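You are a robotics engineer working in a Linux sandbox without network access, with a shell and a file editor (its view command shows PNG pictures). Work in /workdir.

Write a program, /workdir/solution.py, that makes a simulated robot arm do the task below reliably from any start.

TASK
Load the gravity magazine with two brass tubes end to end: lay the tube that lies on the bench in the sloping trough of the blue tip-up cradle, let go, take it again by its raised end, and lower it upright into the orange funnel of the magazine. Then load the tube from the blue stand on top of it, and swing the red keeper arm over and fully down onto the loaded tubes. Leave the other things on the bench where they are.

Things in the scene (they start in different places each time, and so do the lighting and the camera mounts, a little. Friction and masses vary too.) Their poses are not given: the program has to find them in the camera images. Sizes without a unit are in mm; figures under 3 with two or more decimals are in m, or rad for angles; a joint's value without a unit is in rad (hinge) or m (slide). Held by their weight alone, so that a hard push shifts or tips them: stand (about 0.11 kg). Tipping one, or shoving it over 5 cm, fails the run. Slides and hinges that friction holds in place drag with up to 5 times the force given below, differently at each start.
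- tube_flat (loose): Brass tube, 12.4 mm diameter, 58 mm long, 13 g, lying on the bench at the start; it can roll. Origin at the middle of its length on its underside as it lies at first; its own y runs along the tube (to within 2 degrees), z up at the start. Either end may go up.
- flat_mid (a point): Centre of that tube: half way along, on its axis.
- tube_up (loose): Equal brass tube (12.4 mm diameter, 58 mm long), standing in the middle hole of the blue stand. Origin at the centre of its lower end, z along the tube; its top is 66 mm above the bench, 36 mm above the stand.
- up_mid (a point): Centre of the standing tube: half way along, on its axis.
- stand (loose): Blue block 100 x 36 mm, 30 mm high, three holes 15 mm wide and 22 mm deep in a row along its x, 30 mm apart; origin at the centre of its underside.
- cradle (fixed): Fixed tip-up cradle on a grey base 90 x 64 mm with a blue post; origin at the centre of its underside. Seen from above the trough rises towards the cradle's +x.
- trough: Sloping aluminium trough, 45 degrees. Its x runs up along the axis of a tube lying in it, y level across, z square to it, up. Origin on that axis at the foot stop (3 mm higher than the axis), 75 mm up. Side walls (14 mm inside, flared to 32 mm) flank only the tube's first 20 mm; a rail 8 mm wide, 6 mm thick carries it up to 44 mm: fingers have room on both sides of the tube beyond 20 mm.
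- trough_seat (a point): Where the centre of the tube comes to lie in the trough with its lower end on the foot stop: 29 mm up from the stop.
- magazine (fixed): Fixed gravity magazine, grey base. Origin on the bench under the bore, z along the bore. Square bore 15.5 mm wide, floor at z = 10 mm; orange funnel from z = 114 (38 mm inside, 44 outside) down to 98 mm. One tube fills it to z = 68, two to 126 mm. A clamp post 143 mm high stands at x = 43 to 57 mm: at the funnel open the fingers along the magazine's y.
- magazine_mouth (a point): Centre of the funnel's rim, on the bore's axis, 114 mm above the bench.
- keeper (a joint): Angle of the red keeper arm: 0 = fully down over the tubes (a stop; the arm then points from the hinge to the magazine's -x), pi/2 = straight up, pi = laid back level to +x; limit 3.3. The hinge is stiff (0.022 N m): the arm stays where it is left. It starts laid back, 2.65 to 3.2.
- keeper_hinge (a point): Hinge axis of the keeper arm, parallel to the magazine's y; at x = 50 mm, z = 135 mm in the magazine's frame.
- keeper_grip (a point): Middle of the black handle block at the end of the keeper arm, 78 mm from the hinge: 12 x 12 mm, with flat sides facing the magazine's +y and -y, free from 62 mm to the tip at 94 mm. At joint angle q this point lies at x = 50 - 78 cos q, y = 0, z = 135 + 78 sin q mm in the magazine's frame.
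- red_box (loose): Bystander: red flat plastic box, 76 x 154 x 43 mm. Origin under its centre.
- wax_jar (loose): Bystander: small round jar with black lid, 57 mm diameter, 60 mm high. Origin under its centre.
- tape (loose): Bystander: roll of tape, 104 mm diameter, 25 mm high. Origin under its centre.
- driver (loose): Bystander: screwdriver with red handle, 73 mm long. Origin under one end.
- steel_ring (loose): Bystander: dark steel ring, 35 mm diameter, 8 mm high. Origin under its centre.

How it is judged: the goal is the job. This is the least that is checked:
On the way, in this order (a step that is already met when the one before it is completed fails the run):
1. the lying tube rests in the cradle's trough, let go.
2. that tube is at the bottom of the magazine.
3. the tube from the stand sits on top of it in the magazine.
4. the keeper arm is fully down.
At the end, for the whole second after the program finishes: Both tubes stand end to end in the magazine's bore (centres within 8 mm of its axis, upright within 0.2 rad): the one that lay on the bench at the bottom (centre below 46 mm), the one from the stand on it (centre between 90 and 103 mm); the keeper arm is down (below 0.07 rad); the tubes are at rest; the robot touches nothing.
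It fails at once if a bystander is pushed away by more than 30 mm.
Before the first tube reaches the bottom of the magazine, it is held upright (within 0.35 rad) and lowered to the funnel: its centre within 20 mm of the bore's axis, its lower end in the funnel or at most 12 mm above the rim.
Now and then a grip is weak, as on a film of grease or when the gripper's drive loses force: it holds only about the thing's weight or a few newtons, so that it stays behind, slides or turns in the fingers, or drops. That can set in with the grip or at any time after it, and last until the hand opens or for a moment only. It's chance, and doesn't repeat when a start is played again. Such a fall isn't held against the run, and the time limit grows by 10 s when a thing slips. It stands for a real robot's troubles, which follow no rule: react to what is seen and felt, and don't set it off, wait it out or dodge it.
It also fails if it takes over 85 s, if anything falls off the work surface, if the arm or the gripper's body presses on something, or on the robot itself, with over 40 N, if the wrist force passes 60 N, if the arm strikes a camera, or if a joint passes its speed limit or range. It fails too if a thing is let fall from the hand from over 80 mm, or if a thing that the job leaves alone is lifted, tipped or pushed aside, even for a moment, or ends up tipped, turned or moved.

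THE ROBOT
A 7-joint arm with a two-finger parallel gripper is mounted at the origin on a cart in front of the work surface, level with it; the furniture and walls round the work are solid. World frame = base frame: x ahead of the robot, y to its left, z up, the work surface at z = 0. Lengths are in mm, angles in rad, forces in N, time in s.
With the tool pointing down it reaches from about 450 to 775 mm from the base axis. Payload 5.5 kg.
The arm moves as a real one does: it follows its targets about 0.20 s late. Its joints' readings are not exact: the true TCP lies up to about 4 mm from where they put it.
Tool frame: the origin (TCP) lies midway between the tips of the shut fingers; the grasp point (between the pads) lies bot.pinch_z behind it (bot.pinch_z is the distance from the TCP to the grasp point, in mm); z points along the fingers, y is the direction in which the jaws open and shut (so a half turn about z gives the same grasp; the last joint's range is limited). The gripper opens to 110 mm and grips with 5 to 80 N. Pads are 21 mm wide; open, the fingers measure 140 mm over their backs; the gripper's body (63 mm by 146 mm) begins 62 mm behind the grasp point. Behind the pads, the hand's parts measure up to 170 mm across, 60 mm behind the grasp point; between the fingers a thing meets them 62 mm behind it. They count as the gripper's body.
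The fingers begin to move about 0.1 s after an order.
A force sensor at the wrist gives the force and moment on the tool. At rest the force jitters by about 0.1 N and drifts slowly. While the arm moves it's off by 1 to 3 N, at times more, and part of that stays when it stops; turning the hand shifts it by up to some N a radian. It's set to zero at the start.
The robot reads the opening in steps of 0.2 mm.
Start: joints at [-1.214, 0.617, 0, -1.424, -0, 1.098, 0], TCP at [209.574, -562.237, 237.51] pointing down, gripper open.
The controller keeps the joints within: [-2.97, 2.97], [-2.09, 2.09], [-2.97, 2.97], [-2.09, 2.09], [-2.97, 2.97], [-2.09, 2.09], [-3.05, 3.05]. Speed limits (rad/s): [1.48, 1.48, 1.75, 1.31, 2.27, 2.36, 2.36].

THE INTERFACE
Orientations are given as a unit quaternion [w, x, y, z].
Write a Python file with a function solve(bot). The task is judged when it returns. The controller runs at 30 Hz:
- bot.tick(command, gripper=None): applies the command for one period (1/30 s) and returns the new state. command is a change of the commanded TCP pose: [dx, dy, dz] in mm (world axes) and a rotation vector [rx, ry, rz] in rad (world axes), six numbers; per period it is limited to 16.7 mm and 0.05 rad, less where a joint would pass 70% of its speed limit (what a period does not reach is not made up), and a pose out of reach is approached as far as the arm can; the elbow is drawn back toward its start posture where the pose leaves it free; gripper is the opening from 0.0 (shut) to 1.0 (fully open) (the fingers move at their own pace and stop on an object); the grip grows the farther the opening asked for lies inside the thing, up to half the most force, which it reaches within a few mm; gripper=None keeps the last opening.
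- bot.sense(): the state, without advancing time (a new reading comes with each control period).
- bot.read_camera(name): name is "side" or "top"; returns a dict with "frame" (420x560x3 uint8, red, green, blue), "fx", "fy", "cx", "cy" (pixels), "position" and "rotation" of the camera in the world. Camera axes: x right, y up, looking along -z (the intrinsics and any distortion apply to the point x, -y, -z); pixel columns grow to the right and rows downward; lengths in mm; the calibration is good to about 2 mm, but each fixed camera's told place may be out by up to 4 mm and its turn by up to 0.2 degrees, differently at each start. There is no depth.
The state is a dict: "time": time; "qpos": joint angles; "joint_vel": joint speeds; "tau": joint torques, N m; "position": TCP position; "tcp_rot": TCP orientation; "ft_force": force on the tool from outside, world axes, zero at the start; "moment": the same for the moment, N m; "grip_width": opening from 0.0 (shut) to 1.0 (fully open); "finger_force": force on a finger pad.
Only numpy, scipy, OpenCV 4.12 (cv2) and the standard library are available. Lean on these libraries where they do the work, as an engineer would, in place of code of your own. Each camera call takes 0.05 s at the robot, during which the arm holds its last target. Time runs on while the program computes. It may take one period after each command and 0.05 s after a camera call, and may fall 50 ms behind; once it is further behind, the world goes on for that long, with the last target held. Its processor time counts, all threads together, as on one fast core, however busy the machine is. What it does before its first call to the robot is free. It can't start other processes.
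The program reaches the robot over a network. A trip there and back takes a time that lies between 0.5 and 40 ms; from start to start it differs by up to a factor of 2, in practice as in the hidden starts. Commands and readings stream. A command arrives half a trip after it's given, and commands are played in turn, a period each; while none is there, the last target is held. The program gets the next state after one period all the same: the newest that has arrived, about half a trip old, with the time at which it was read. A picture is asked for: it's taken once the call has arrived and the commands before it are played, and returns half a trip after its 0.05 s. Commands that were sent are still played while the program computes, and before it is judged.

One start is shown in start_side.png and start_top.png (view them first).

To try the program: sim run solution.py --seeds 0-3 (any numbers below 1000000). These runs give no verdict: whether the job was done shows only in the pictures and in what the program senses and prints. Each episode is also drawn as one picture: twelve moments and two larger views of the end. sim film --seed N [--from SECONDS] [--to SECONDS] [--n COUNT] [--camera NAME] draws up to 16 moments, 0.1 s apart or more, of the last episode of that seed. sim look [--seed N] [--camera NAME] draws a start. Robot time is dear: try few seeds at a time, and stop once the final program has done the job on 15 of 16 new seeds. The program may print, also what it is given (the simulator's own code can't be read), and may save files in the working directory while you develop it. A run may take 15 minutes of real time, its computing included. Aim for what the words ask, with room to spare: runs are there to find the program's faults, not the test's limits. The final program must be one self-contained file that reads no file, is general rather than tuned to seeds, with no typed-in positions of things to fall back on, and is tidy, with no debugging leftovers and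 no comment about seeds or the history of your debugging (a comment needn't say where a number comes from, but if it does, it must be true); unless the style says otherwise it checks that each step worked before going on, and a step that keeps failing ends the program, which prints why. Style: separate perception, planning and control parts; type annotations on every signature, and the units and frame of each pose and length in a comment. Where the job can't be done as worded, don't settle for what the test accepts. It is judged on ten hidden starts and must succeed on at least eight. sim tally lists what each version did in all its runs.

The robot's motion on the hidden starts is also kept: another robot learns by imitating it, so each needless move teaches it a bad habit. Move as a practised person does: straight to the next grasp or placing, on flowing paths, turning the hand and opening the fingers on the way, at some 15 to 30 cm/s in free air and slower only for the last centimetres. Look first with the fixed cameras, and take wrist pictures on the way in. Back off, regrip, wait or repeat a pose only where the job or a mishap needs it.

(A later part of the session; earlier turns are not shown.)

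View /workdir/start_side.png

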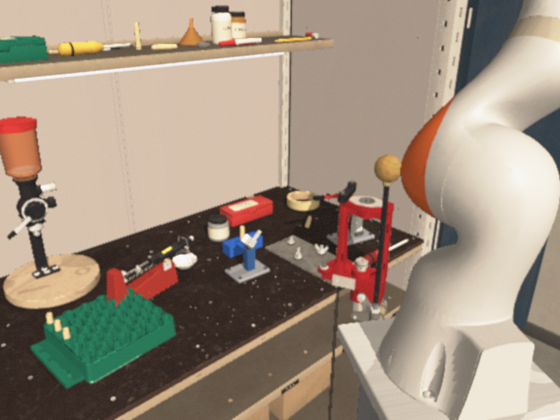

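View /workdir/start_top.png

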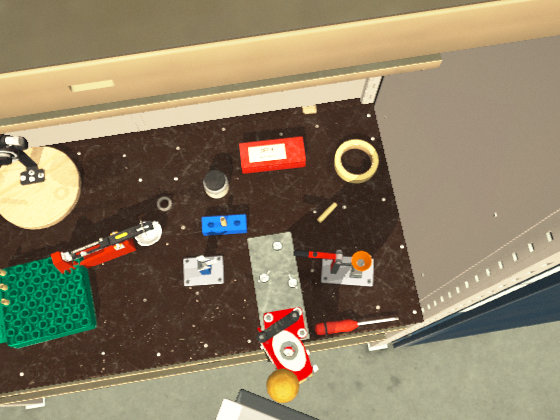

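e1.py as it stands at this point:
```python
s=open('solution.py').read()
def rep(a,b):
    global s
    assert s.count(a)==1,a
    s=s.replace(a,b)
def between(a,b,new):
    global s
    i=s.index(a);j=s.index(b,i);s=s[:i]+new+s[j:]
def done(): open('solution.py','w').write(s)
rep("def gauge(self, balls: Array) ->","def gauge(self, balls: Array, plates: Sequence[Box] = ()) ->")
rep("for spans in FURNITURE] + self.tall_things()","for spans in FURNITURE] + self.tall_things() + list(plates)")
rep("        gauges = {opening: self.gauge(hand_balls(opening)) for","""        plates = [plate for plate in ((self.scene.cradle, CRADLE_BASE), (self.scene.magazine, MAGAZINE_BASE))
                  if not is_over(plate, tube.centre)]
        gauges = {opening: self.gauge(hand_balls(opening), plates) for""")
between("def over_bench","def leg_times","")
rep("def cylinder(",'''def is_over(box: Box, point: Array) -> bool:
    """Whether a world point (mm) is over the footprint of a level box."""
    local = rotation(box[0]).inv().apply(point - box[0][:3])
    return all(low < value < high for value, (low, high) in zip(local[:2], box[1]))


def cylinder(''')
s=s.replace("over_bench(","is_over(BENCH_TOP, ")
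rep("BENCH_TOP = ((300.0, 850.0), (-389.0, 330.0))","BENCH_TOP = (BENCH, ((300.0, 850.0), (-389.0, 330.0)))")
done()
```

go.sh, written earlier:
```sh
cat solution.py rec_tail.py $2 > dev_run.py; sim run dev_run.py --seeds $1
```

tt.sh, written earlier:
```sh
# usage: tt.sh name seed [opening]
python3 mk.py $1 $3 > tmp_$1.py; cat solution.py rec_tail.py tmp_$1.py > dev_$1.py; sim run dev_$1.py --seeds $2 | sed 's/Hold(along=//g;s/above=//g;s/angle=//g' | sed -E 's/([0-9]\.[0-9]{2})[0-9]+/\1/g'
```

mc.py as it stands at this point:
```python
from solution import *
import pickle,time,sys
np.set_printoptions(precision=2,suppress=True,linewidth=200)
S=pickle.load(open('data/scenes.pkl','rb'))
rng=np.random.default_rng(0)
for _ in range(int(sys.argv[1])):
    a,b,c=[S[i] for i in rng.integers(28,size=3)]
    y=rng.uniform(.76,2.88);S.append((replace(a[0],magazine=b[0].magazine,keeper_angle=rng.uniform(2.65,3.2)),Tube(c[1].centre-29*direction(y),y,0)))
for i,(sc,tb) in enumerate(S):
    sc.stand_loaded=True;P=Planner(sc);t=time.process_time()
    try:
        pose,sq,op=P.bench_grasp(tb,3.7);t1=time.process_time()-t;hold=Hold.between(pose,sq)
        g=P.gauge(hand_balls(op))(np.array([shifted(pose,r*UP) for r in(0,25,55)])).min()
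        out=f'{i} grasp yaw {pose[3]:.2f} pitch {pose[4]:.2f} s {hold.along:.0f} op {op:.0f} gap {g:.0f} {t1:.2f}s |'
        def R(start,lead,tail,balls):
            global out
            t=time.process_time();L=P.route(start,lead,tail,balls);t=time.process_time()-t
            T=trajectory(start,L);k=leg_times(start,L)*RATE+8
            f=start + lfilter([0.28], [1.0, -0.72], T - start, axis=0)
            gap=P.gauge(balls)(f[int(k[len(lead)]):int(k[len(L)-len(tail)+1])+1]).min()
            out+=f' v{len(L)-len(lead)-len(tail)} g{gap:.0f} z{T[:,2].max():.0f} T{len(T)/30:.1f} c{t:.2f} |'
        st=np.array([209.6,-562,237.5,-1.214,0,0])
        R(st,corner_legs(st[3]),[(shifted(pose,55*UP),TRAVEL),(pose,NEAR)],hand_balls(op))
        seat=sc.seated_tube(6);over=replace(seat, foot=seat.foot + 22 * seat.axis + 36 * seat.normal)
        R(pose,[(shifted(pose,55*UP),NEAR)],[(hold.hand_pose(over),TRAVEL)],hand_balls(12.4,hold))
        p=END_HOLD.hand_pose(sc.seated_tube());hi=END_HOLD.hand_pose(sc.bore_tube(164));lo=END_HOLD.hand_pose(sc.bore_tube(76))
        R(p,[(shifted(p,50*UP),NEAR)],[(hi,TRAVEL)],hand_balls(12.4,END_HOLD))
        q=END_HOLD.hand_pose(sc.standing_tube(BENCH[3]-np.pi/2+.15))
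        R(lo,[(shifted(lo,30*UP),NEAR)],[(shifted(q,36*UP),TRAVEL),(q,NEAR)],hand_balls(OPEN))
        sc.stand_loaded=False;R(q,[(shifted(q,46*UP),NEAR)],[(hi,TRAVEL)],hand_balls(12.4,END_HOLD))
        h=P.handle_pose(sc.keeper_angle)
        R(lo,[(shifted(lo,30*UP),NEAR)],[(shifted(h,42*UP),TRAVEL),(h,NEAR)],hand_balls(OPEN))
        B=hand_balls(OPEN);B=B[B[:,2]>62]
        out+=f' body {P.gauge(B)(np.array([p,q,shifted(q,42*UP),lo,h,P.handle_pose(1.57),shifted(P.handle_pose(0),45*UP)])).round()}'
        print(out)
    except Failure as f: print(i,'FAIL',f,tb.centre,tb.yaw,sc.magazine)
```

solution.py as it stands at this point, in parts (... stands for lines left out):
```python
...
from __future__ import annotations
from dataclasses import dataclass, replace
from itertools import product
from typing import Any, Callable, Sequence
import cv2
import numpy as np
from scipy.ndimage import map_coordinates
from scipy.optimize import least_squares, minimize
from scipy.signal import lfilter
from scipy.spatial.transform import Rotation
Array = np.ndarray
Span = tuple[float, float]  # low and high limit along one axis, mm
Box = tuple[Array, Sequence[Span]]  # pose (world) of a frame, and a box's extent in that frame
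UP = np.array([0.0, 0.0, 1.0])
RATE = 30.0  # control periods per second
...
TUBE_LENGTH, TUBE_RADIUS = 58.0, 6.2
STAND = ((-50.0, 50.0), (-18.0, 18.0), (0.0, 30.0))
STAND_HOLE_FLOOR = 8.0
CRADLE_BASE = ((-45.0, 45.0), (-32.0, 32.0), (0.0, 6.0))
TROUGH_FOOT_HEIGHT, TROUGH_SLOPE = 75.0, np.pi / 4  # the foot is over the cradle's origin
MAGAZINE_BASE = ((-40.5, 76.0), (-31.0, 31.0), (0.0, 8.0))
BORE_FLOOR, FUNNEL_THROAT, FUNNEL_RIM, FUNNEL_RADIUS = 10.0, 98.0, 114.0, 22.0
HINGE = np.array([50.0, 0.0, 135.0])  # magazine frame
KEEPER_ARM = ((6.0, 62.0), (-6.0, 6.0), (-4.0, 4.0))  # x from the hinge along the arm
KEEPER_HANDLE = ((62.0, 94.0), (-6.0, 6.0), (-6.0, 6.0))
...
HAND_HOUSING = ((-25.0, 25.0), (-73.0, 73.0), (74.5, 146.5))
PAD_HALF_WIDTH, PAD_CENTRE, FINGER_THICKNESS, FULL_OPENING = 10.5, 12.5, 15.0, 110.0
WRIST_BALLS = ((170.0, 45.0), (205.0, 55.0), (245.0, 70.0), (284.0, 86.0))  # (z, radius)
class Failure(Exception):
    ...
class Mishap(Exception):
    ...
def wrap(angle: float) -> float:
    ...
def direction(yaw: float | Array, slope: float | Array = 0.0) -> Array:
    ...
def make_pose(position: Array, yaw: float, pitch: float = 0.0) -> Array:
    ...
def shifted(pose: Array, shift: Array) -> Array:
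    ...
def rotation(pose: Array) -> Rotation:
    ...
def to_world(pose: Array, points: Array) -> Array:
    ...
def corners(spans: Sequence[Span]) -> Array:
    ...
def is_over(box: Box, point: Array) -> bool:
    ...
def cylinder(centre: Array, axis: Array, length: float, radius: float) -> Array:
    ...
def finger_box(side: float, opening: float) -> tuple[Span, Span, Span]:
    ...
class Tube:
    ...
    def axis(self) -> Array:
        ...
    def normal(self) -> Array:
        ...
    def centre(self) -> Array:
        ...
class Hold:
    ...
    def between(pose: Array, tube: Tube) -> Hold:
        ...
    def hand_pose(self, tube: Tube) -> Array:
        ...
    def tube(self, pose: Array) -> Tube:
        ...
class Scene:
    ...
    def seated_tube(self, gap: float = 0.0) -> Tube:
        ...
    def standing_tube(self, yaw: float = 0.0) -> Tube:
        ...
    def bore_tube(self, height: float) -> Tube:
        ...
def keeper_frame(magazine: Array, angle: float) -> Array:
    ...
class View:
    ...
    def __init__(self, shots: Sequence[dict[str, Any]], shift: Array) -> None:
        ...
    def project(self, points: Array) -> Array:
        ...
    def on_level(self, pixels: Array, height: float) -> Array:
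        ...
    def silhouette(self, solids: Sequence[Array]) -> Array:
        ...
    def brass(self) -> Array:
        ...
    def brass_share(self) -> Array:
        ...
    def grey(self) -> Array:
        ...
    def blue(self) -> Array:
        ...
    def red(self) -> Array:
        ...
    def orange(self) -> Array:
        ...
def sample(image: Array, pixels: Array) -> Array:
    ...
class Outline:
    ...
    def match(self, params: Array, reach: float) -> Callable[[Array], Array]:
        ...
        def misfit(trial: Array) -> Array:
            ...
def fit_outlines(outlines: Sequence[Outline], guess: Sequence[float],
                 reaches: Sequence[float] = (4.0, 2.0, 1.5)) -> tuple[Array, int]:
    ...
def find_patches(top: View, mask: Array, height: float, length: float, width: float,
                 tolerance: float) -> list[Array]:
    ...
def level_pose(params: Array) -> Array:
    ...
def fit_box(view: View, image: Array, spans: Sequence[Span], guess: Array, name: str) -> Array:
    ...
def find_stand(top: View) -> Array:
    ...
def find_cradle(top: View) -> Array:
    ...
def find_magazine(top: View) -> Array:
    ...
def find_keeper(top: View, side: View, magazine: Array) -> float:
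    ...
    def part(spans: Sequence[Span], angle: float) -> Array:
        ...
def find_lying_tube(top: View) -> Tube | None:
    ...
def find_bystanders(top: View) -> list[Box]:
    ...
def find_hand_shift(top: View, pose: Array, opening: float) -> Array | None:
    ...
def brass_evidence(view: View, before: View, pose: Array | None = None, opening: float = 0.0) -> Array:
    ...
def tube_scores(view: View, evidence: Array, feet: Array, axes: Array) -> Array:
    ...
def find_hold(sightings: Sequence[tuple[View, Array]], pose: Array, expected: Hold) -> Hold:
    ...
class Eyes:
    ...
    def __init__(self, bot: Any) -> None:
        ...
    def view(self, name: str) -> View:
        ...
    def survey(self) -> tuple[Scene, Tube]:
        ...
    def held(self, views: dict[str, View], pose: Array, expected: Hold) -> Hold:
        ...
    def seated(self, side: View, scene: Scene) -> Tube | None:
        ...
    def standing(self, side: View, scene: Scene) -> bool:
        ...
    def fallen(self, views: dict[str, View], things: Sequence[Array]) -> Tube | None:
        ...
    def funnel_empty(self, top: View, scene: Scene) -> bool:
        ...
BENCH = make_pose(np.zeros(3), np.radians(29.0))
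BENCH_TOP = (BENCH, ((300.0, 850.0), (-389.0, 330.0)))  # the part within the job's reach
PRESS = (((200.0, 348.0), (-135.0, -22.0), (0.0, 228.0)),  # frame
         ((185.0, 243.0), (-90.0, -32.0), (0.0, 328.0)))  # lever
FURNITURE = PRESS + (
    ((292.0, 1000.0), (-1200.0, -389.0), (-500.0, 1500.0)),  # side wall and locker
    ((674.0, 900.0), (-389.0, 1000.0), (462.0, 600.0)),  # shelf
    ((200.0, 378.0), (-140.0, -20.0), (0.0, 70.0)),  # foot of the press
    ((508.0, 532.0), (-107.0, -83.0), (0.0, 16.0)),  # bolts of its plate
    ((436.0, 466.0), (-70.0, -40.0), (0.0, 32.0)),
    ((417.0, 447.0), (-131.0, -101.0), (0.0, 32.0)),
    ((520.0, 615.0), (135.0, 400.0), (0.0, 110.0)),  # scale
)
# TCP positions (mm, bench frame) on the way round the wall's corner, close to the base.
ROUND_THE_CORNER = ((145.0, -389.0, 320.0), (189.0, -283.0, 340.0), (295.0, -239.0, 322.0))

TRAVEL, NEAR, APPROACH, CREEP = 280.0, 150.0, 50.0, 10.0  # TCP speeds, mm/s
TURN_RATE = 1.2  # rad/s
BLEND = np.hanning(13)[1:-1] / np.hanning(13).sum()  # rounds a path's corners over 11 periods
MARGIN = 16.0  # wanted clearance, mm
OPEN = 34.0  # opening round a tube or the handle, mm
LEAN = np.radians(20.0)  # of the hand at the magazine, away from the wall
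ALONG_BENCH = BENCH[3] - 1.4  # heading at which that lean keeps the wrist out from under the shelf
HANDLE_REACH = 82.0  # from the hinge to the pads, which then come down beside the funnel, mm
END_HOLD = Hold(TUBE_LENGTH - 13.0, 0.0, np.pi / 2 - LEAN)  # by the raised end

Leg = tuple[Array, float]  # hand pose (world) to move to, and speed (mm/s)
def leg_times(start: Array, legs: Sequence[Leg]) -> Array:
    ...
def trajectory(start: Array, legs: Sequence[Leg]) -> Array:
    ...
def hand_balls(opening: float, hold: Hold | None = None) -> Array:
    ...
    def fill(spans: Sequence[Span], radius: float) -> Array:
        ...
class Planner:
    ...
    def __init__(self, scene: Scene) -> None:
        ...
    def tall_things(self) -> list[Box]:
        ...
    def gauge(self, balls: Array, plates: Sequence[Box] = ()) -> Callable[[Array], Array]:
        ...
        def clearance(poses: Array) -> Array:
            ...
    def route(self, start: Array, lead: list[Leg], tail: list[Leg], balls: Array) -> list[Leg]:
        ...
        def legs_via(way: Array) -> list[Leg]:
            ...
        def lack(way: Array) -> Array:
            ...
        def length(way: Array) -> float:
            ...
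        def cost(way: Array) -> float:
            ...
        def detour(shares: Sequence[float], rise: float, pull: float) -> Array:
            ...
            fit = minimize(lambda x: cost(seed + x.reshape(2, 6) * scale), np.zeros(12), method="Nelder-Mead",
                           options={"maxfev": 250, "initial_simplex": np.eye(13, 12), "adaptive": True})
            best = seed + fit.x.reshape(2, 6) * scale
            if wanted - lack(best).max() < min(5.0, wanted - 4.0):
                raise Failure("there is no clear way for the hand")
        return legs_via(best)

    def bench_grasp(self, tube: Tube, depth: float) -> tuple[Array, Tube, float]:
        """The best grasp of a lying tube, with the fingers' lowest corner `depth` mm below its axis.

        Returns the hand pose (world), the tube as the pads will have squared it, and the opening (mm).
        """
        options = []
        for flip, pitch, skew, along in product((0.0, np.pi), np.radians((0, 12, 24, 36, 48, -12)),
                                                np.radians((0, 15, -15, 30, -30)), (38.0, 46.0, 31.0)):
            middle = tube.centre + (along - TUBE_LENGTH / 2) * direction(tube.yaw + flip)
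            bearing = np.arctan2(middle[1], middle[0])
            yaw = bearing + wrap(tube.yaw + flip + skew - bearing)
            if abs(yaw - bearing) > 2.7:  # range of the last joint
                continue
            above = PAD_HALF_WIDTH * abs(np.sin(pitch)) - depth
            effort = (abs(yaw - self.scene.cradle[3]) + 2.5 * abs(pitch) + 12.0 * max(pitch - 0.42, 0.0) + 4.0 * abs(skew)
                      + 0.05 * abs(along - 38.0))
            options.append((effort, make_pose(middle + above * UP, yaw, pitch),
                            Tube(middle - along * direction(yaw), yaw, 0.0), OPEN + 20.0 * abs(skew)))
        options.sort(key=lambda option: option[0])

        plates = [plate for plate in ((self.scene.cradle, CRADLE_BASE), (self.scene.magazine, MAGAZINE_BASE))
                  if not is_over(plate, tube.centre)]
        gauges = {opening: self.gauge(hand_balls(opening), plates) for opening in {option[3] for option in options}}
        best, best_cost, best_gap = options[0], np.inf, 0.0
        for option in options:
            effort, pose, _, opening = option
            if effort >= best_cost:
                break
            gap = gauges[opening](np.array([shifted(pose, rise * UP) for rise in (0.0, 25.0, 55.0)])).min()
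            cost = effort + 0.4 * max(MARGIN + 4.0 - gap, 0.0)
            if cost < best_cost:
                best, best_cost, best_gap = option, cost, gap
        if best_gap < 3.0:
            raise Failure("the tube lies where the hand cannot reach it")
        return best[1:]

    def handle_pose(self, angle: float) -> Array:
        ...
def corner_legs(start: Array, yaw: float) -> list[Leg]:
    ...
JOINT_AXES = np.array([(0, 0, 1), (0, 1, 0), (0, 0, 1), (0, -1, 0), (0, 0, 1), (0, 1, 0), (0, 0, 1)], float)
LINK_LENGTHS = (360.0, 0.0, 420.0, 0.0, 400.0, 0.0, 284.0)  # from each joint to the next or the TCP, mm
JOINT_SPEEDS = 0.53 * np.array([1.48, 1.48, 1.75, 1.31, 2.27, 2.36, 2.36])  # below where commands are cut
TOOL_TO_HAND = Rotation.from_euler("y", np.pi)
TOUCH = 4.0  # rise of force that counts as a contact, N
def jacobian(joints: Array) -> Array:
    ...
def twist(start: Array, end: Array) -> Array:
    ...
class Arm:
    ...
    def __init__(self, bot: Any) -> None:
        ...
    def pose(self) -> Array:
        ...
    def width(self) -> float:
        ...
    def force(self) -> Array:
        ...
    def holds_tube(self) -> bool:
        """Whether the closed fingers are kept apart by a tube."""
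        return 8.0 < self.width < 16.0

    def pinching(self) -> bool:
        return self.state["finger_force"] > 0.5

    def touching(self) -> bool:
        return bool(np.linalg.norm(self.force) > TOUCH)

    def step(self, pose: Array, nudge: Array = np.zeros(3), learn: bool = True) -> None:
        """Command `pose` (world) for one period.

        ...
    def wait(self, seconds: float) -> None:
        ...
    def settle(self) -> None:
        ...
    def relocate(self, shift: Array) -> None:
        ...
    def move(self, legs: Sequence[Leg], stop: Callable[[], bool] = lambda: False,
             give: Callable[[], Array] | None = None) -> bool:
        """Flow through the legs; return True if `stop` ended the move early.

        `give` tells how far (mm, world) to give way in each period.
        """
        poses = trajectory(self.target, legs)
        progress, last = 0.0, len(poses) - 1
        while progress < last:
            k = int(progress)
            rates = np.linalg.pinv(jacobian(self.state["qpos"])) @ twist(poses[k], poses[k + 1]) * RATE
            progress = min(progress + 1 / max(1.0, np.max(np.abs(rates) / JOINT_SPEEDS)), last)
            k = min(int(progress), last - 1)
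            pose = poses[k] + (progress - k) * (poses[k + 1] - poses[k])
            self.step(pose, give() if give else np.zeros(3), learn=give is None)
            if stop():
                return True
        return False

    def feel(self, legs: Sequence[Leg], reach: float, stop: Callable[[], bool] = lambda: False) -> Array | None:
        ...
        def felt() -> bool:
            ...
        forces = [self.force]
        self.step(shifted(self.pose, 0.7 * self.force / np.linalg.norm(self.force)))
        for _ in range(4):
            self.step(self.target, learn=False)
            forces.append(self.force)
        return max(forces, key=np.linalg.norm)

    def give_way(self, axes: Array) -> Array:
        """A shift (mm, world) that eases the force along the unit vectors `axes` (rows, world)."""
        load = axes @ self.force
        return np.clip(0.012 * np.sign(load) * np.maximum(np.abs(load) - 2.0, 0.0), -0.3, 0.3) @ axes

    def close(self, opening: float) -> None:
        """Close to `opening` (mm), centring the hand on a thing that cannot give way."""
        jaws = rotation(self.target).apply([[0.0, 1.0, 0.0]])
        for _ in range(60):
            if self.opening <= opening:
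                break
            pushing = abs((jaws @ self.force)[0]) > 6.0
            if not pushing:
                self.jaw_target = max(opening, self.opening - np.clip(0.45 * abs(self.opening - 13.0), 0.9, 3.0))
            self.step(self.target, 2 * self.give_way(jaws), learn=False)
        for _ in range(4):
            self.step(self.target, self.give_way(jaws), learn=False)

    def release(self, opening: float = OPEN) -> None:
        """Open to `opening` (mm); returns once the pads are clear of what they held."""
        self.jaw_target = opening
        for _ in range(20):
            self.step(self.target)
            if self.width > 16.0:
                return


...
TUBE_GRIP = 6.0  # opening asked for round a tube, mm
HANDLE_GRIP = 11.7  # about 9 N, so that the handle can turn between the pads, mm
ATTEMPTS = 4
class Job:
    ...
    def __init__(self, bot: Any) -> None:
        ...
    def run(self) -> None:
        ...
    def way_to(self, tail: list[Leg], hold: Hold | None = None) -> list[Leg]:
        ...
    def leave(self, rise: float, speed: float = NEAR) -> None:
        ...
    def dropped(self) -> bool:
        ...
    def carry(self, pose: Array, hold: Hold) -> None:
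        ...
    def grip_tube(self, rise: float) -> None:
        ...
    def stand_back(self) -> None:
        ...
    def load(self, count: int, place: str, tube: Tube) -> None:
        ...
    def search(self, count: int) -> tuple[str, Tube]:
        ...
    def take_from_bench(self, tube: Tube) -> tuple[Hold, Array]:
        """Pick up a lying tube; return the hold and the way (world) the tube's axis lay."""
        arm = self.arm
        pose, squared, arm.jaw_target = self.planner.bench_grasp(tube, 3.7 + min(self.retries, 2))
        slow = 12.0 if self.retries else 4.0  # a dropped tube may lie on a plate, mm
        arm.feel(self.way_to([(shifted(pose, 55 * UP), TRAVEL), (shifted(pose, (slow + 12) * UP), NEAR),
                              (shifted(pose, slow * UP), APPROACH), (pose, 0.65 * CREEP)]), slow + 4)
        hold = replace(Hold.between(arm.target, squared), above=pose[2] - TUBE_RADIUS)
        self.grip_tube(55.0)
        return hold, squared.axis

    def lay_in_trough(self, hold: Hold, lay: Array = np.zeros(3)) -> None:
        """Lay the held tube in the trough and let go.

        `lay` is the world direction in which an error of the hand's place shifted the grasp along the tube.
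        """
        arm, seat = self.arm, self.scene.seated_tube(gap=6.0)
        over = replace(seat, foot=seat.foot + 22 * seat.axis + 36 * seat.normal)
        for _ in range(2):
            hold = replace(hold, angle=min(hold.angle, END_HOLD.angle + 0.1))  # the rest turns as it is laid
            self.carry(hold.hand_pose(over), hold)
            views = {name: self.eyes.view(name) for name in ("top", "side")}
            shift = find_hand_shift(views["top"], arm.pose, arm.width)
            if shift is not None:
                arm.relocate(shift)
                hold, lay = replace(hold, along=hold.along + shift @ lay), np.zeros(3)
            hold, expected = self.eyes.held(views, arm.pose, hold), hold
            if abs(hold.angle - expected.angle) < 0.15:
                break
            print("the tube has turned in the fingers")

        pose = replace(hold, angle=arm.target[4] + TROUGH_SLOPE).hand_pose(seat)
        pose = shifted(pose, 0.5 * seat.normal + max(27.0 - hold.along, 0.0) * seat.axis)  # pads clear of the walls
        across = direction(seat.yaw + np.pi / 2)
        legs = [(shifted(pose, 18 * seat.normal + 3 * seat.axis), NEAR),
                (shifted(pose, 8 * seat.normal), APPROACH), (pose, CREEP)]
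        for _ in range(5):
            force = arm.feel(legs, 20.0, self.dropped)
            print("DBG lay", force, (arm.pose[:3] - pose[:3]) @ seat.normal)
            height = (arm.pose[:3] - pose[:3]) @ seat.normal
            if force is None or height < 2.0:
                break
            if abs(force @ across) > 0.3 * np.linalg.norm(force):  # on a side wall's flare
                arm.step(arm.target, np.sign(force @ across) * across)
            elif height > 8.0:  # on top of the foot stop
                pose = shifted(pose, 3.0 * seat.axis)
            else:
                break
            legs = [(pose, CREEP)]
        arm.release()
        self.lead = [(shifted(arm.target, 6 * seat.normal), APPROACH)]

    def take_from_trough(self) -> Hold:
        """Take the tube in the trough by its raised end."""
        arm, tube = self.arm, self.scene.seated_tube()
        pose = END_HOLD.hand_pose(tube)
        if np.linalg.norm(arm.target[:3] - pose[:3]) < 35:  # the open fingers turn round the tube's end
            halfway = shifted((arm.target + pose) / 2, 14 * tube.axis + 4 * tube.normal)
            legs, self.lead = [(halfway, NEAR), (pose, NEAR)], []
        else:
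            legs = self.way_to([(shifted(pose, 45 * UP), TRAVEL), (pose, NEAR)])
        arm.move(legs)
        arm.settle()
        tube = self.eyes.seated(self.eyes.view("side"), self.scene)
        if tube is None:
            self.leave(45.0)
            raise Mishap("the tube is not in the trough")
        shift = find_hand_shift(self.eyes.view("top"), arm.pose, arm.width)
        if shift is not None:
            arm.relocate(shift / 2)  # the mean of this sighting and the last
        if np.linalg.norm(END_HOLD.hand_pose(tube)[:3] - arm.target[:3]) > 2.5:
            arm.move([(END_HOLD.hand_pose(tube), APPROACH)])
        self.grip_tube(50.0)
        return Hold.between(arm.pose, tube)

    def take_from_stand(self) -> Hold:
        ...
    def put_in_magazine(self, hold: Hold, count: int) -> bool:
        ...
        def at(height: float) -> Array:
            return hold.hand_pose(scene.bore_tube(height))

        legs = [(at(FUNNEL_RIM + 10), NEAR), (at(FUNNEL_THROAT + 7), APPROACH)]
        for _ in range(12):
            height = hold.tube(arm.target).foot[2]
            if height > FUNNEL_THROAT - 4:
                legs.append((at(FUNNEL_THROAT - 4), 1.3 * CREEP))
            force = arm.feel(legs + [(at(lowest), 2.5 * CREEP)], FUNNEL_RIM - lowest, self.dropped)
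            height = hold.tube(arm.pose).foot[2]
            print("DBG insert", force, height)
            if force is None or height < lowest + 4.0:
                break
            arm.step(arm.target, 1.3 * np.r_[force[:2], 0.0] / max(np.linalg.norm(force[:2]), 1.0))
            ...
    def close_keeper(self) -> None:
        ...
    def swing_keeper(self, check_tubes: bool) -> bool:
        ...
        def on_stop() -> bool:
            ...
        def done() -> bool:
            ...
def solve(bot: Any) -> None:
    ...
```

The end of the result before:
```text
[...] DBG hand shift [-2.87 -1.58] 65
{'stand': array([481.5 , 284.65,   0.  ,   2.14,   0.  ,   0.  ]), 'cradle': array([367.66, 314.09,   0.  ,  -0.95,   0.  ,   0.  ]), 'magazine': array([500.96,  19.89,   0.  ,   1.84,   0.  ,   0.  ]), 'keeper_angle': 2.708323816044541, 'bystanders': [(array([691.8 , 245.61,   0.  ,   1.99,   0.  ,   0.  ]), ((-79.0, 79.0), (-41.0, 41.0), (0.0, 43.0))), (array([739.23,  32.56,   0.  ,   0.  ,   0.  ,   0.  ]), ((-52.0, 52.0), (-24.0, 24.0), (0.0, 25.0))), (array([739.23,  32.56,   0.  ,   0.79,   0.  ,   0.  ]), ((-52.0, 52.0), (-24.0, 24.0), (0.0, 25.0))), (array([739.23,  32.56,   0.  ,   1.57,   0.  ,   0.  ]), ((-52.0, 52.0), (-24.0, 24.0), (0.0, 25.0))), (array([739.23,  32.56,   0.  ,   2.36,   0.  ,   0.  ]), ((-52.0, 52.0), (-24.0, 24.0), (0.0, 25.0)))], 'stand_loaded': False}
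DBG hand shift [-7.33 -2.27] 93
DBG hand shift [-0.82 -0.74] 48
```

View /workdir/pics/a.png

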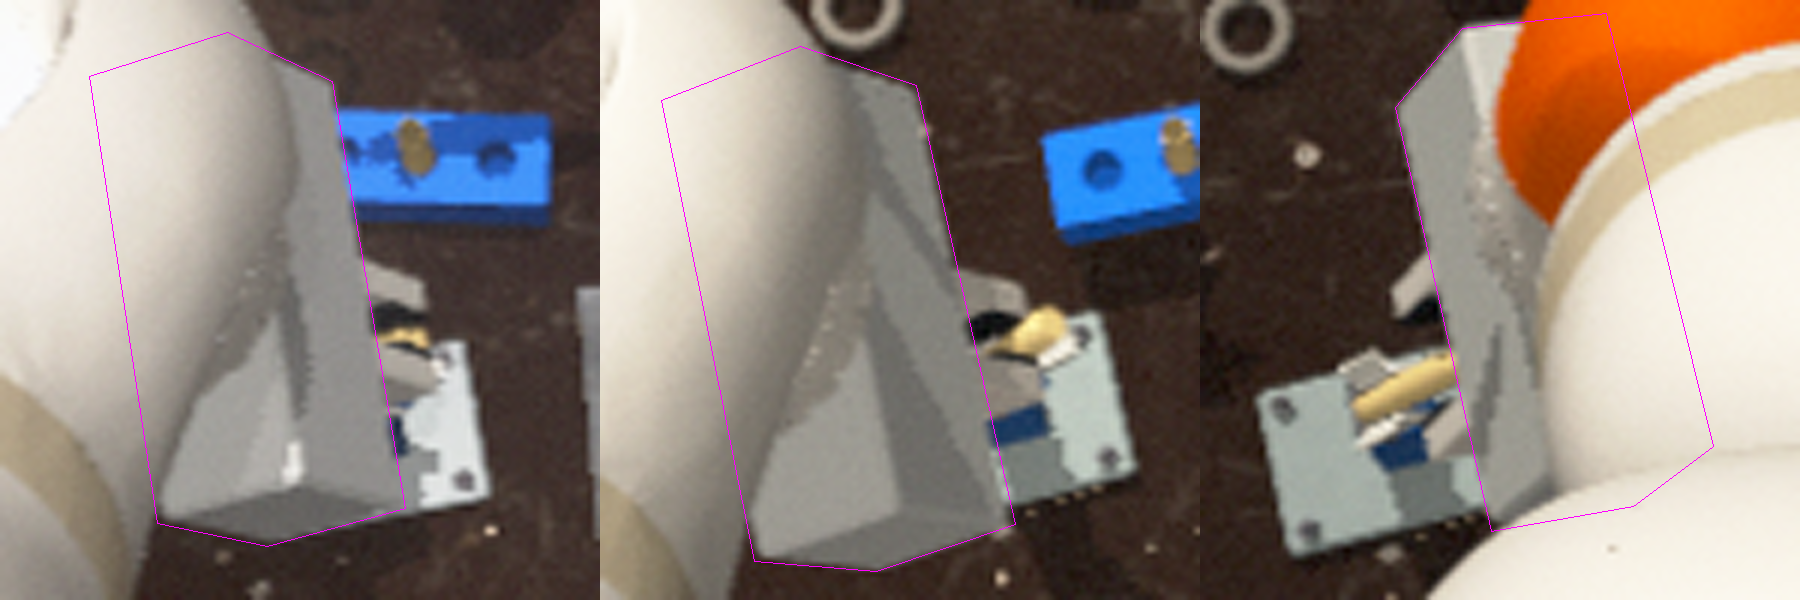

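```bash
cd /workdir; cat ed.py - > e1.py <<'E'
between("    def step(","    def wait(",'''    def tare(self) -> None:
        """Take the present force reading for no force."""
        self.idle_force = self.state["ft_force"]

    def step(self, pose: Array, nudge: Array = np.zeros(3)) -> None:
        """Command `pose` (world) for one period.

        `nudge` (mm, world) is a felt correction of where the world is; it moves the hand as well.
        """
        command = twist(self.target, pose) + np.r_[nudge, np.zeros(3)]
        self.opening += np.clip(self.jaw_target - self.opening, -3.0, 3.0)
        self.state = self.bot.tick(command, self.opening / FULL_OPENING)
        self.target, self.offset = pose.copy(), self.offset - nudge

''')
between("    def touching","    def tare","")
rep("             give: Callable[[], Array] | None = None)","             give: Callable[[], Array] = lambda: np.zeros(3))")
rep("self.step(pose, give() if give else np.zeros(3), learn=give is None)","self.step(pose, give())")
between("    def feel(","    def give_way",'''    def feel(self, legs: Sequence[Leg], reach: float, touch: float = TOUCH,
             stop: Callable[[], bool] = lambda: False) -> Array | None:
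        """Move, but halt at a force over `touch` N in the last `reach` mm; return it (N, world), if any."""
        forces: list[Array] = []

        def felt() -> bool:
            size = np.linalg.norm(self.force)
            if size < 1.5 or np.linalg.norm(self.pose[:3] - legs[-1][0][:3]) > reach:
                self.idle_force = self.idle_force + 0.15 * self.force  # follow the sensor's drift
            elif size > touch:
                forces.append(self.force)
            return bool(forces) or stop()

        self.tare()
        if not self.move(legs, felt):
            for _ in range(4):  # the arm is still on its way
                self.step(self.target)
                if felt():
                    break
        if not forces:
            return None
        self.step(shifted(self.pose, 0.5 * forces[0] / np.linalg.norm(forces[0])))
        for _ in range(4):
            self.step(self.target)
            forces.append(self.force)
        return max(forces, key=np.linalg.norm)

    def sidestep(self, shift: Array) -> None:
        """Move off a contact by `shift` (mm, world) and wait for its force to fade."""
        self.step(self.target, shift)
        self.wait(0.2)

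''')
between("    def close(","    def release(",'''    def close(self, opening: float) -> None:
        """Close to `opening` (mm), centring the hand on a thing that cannot give way."""
        jaws = rotation(self.target).apply([[0.0, 1.0, 0.0]])
        self.tare()
        for _ in range(60):
            if self.opening <= opening:
                break
            if abs((jaws @ self.force)[0]) < 6.0:
                pace = np.clip(0.4 * abs(self.opening - 13.0), 0.9, 3.0)  # slowest as the pads arrive
                self.jaw_target = max(opening, self.opening - pace)
            self.step(self.target, self.give_way(jaws))
        self.jaw_target = opening
        for _ in range(4):
            self.step(self.target, self.give_way(jaws))

''')
rep("np.clip(0.012 * np.sign(load) * np.maximum(np.abs(load) - 2.0, 0.0), -0.3, 0.3)","np.clip(0.013 * np.sign(load) * np.maximum(np.abs(load) - 2.0, 0.0), -0.4, 0.4)")
rep("arm.relocate(shift / 2)  # the mean of this sighting and the last","arm.relocate(shift)")
rep("arm.feel(legs, 20.0, self.dropped)","arm.feel(legs, 20.0, stop=self.dropped)")
rep("arm.step(arm.target, np.sign(force @ across) * across)","arm.sidestep(1.3 * np.sign(force @ across) * across)")
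rep("                pose = shifted(pose, 3.0 * seat.axis)\n","                pose = shifted(pose, 3.0 * seat.axis)\n                arm.move([(shifted(arm.target, 3.0 * seat.axis), APPROACH)])\n")
rep("for _ in range(5):\n            force","for _ in range(8):\n            force")
rep("FUNNEL_RIM - lowest, self.dropped)","FUNNEL_RIM - lowest, 7.0, self.dropped)")
rep("arm.step(arm.target, 1.3 * np.r_[force[:2], 0.0] / max(np.linalg.norm(force[:2]), 1.0))","arm.sidestep(1.4 * np.r_[force[:2], 0.0] / max(np.linalg.norm(force[:2]), 1.0))")
rep("""    def bench_grasp(self, tube: Tube, depth: float) -> tuple[Array, Tube, float]:
        \"\"\"The best grasp of a lying tube, with the fingers' lowest corner `depth` mm below its axis.
""","""    def bench_grasp(self, tube: Tube) -> tuple[Array, Tube, float]:
        \"\"\"The best grasp of a lying tube, with the fingers' lowest corner just clear of the bench.
""")
rep("abs(np.sin(pitch)) - depth","abs(np.sin(pitch)) - TUBE_RADIUS + TIP_HEIGHT")
rep("OPEN = 34.0","TIP_HEIGHT = 2.5  # of the fingertips above the bench round a lying tube, mm\nOPEN = 34.0")
rep("+ 0.05 * abs(along - 38.0))","+ 0.05 * abs(along - 38.0) + 0.5 * pitch * max(along - 38.0, 0.0))")
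between("        pose, squared, arm.jaw_target","        self.grip_tube(55.0)",'''        pose, squared, arm.jaw_target = self.planner.bench_grasp(tube)
        hold = Hold.between(pose, squared)
        slow = 12.0 if self.retries else 3.5  # a dropped tube may lie on a plate, mm
        legs = [(shifted(pose, 55 * UP), TRAVEL), (shifted(pose, (slow + 12) * UP), NEAR),
                (shifted(pose, slow * UP), APPROACH)]
        # Leaning pads reach down beside the tube with a corner only, so they go on until they touch.
        further = TIP_HEIGHT + 3.5 if self.retries or pose[4] else 0.0
        legs.append((shifted(pose, -further * UP), 0.6 * CREEP))
        if arm.feel(self.way_to(legs), further + slow + 4) is not None:
            hold = replace(hold, above=hold.above - TIP_HEIGHT + 0.5)
''')
done()
E
python3 e1.py; sed -i 's/bench_grasp(tb,3.7)/bench_grasp(tb)/' mc.py; sed -i "s/sim run dev_run.py --seeds \$1/sim run dev_run.py --seeds \$1 | sed 's\/Hold(along=\/\/g;s\/above=\/\/g;s\/angle=\/\/g' | sed -E 's\/([0-9]\\\\.[0-9]{2})[0-9]+\/\\\\1\/g'/" go.sh; cat go.sh; sh go.sh 11; sh tt.sh drop1 6;  sh go.sh 20-23
```

```text
cat solution.py rec_tail.py $2 > dev_run.py; sim run dev_run.py --seeds $1 | sed 's/Hold(along=//g;s/above=//g;s/angle=//g' | sed -E 's/([0-9]\.[0-9]{2})[0-9]+/\1/g'
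seed 11: ran (35.6 s, 0.45 s of it while the program computed)
  peaks (forces smoothed over 0.04 s; joint_speed as a share of its limit): {'wrist_N': 18.47, 'joint_speed': 0.63}
  printed:
    [10.1] DBG hand shift [-7.37 -1.96] 87
    [10.1] DBG hold (33.84), (-1.42), (0.41)) (33.84), (-2.0), (0.41)) 0.71 0.71
    [11.9] DBG lay [-1.89  3.01  5.32] 1.31
    [13.9] DBG seated [0.85 0.82 0.76 0.7  0.63 0.56 0.5  0.43]
    [13.9] DBG hand shift [-0.66 -1.14] 54
    [16.8] DBG hold (45.40), (-0.39), (1.22)) (47.40), (-2.0), (1.22)) 0.49 0.49
    [19.6] DBG insert None 77.26
    [24.9] DBG hold (45.02), (-0.00), (1.22)) (47.02), (-4.0), (1.22)) 0.52 0.53
    [26.8] DBG insert [ 0.11 -1.01  7.15] 96.58
    [28.5] DBG insert None 77.59
    [30.1] DBG funnel [207 192] [ 0 36]
    [33.1] DBG keeper [-5.93  8.73 14.17] 2.08 0
    [34.3] both tubes are loaded and the keeper is down
    /workdir/data/run_198.41.pkl
seed 11 drawn, picture: /workdir/pics/film_46_11.png
1 run
seed 6: ran (30.09 s, 0.72 s of it while the program computed)
  peaks (forces smoothed over 0.04 s; joint_speed as a share of its limit): {'wrist_N': 20.07, 'joint_speed': 0.67}
  printed:
    [7.6] TAMPER drop1
    [8.2] tube 1: the tube slipped out of the hand
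    [8.5] DBG seated [-1. -1. -1. -1. -1. -1. -1. -1.]
    [10.8] DBG seated [-1. -1. -1. -1. -1. -1. -1. -1.]
    [10.8] DBG fallen [564.6  125.21   6.2 ] 1.47 [577.29 119.29   6.2 ] 2.70
    [10.8] DBG fallen [531.81 141.69   6.2 ] 1.46 [576.28 118.74   6.2 ] 2.70
    [11.3] DBG fallen [564.09 125.31   6.2 ] 1.46 [576.78 119.39   6.2 ] 2.70
    [11.3] DBG fallen [531.81 141.69   6.2 ] 1.46 [576.28 118.74   6.2 ] 2.70
    [21.8] DBG hand shift [-2.38 -1.69] 113
    [21.8] DBG hold (43.47), (-3.51), (0.20)) (53.47), (-4.0), (0.20)) 0.76 0.67
    [23.1] DBG lay [-1.76  1.59  5.32] 5.43
    [25.3] DBG seated [-1. -1. -1. -1. -1. -1. -1. -1.]
    [25.3] tube 1: the tube is not in the trough
    [25.4] DBG seated [-1. -1. -1. -1. -1. -1. -1. -1.]
    [28.2] DBG seated [-1. -1. -1. -1. -1. -1. -1. -1.]
    [28.7] stopped: the tube lies where the hand cannot reach it
    /workdir/data/run_205.06.pkl
seed 6 drawn, picture: /workdir/pics/film_47_6.png
1 run
seed 20: ran (33.16 s)
  peaks (forces smoothed over 0.04 s; joint_speed as a share of its limit): {'wrist_N': 18.74, 'joint_speed': 0.68}
  printed:
    [8.4] DBG hand shift [-3.78 -4.46] 143
    [8.4] DBG hold (36.65), (-3.69), (0.0)) (36.65), (-2.0), (0.13)) 0.81 0.75
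    [9.9] DBG lay [-2.    3.98  6.59] 3.33
    [12.3] DBG seated [0.67 0.64 0.6  0.54 0.48 0.44 0.38 0.32]
    [12.3] DBG hand shift [ 0.06 -0.55] 72
    [15.3] DBG hold (45.19), (-0.43), (1.21)) (45.19), (-2.0), (1.21)) 0.48 0.49
    [18.0] DBG insert None 77.44
    [23.3] DBG hold (45.02), (0.01), (1.22)) (47.02), (-2.0), (1.22)) 0.52 0.53
    [26.1] DBG insert None 77.51
    [27.6] DBG funnel [196 190] [ 4 34]
    [30.7] DBG keeper [-4.49  6.88  8.86] -0.42 0
    [31.8] both tubes are loaded and the keeper is down
    /workdir/data/run_226.37.pkl
seed 21: ran (35.27 s, 0.11 s of it while the program computed)
  peaks (forces smoothed over 0.04 s; joint_speed as a share of its limit): {'wrist_N': 19.09, 'joint_speed': 0.66}
  printed:
    [9.9] DBG hand shift [0.79 3.39] 98
    [9.9] DBG hold (41.18), (-3.51), (0.20)) (43.18), (-4.0), (0.20)) 0.81 0.81
    [11.8] DBG lay None 0.21
    [14.0] DBG seated [0.91 0.87 0.82 0.75 0.69 0.63 0.56 0.5 ]
    [14.0] DBG hand shift [ 0.65 -0.48] 56
    [16.9] DBG hold (45.55), (-0.55), (1.22)) (45.55), (0.0), (1.22)) 0.44 0.44
    [19.7] DBG insert None 77.18
    [25.0] DBG hold (45.00), (0.00), (1.22)) (47.00), (-2.0), (1.22)) 0.51 0.52
    [27.7] DBG insert None 77.61
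    [29.4] DBG funnel [205 192] [ 0 19]
    [32.7] DBG keeper [-2.27  1.67 13.54] -2.91 0
    [33.9] both tubes are loaded and the keeper is down
    /workdir/data/run_219.04.pkl
seed 22: ran (33.92 s)
  peaks (forces smoothed over 0.04 s; joint_speed as a share of its limit): {'wrist_N': 23.21, 'joint_speed': 0.69}
  printed:
    [8.4] DBG hand shift [-2.23 -0.93] 145
    [8.4] DBG hold (36.40), (-3.69), (0.0)) (36.40), (-2.0), (0.0)) 0.79 0.79
    [10.4] DBG lay [-2.77  4.56  7.8 ] 0.54
    [12.7] DBG seated [0.78 0.74 0.68 0.62 0.56 0.5  0.44 0.38]
    [12.7] DBG hand shift [-0.76 -1.6 ] 68
    [15.7] DBG hold (46.00), (-1.00), (1.20)) (46.00), (-4.0), (1.27)) 0.51 0.51
    [18.5] DBG insert None 76.70
    [23.9] DBG hold (45.01), (0.00), (1.22)) (47.01), (0.0), (1.22)) 0.5 0.5
    [26.7] DBG insert None 77.56
    [28.3] DBG funnel [209 202] [ 1 33]
    [31.4] DBG keeper [-3.7  13.04  7.17] 0.74 0
    [32.6] both tubes are loaded and the keeper is down
    /workdir/data/run_223.71.pkl
seed 23: ran (36.83 s, 0.06 s of it while the program computed)
  peaks (forces smoothed over 0.04 s; joint_speed as a share of its limit): {'wrist_N': 18.76, 'joint_speed': 0.62}
  printed:
    [9.1] DBG hand shift [-0.62 -2.88] 124
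    [9.1] DBG hold (39.23), (-3.51), (0.20)) (37.23), (-4.0), (0.20)) 0.74 0.75
    [10.9] DBG lay None 0.23
    [13.1] DBG seated [0.96 0.95 0.91 0.86 0.8  0.74 0.68 0.62]
    [13.1] DBG hand shift [ 0.19 -0.78] 74
    [16.0] DBG hold (45.52), (-0.52), (1.22)) (45.52), (-4.0), (1.29)) 0.46 0.46
    [18.7] DBG insert None 77.20
    [22.4] tube 2: the tube slipped out of the hand
    [22.7] DBG standing 38.23 37.83
    [26.5] DBG hold (45.01), (-0.00), (1.22)) (49.01), (-2.0), (1.22)) 0.47 0.47
    [29.2] DBG insert None 77.60
    [30.9] DBG funnel [194 175] [ 0 28]
    [34.3] DBG keeper [ 1.17 -0.98 14.43] -4.30 0
    [35.5] both tubes are loaded and the keeper is down
    /workdir/data/run_203.58.pkl
seed 20 drawn, picture: /workdir/pics/film_51_20.png
seed 21 drawn, picture: /workdir/pics/film_51_21.png
seed 22 drawn, picture: /workdir/pics/film_51_22.png
seed 23 drawn, picture: /workdir/pics/film_51_23.png
4 run
```

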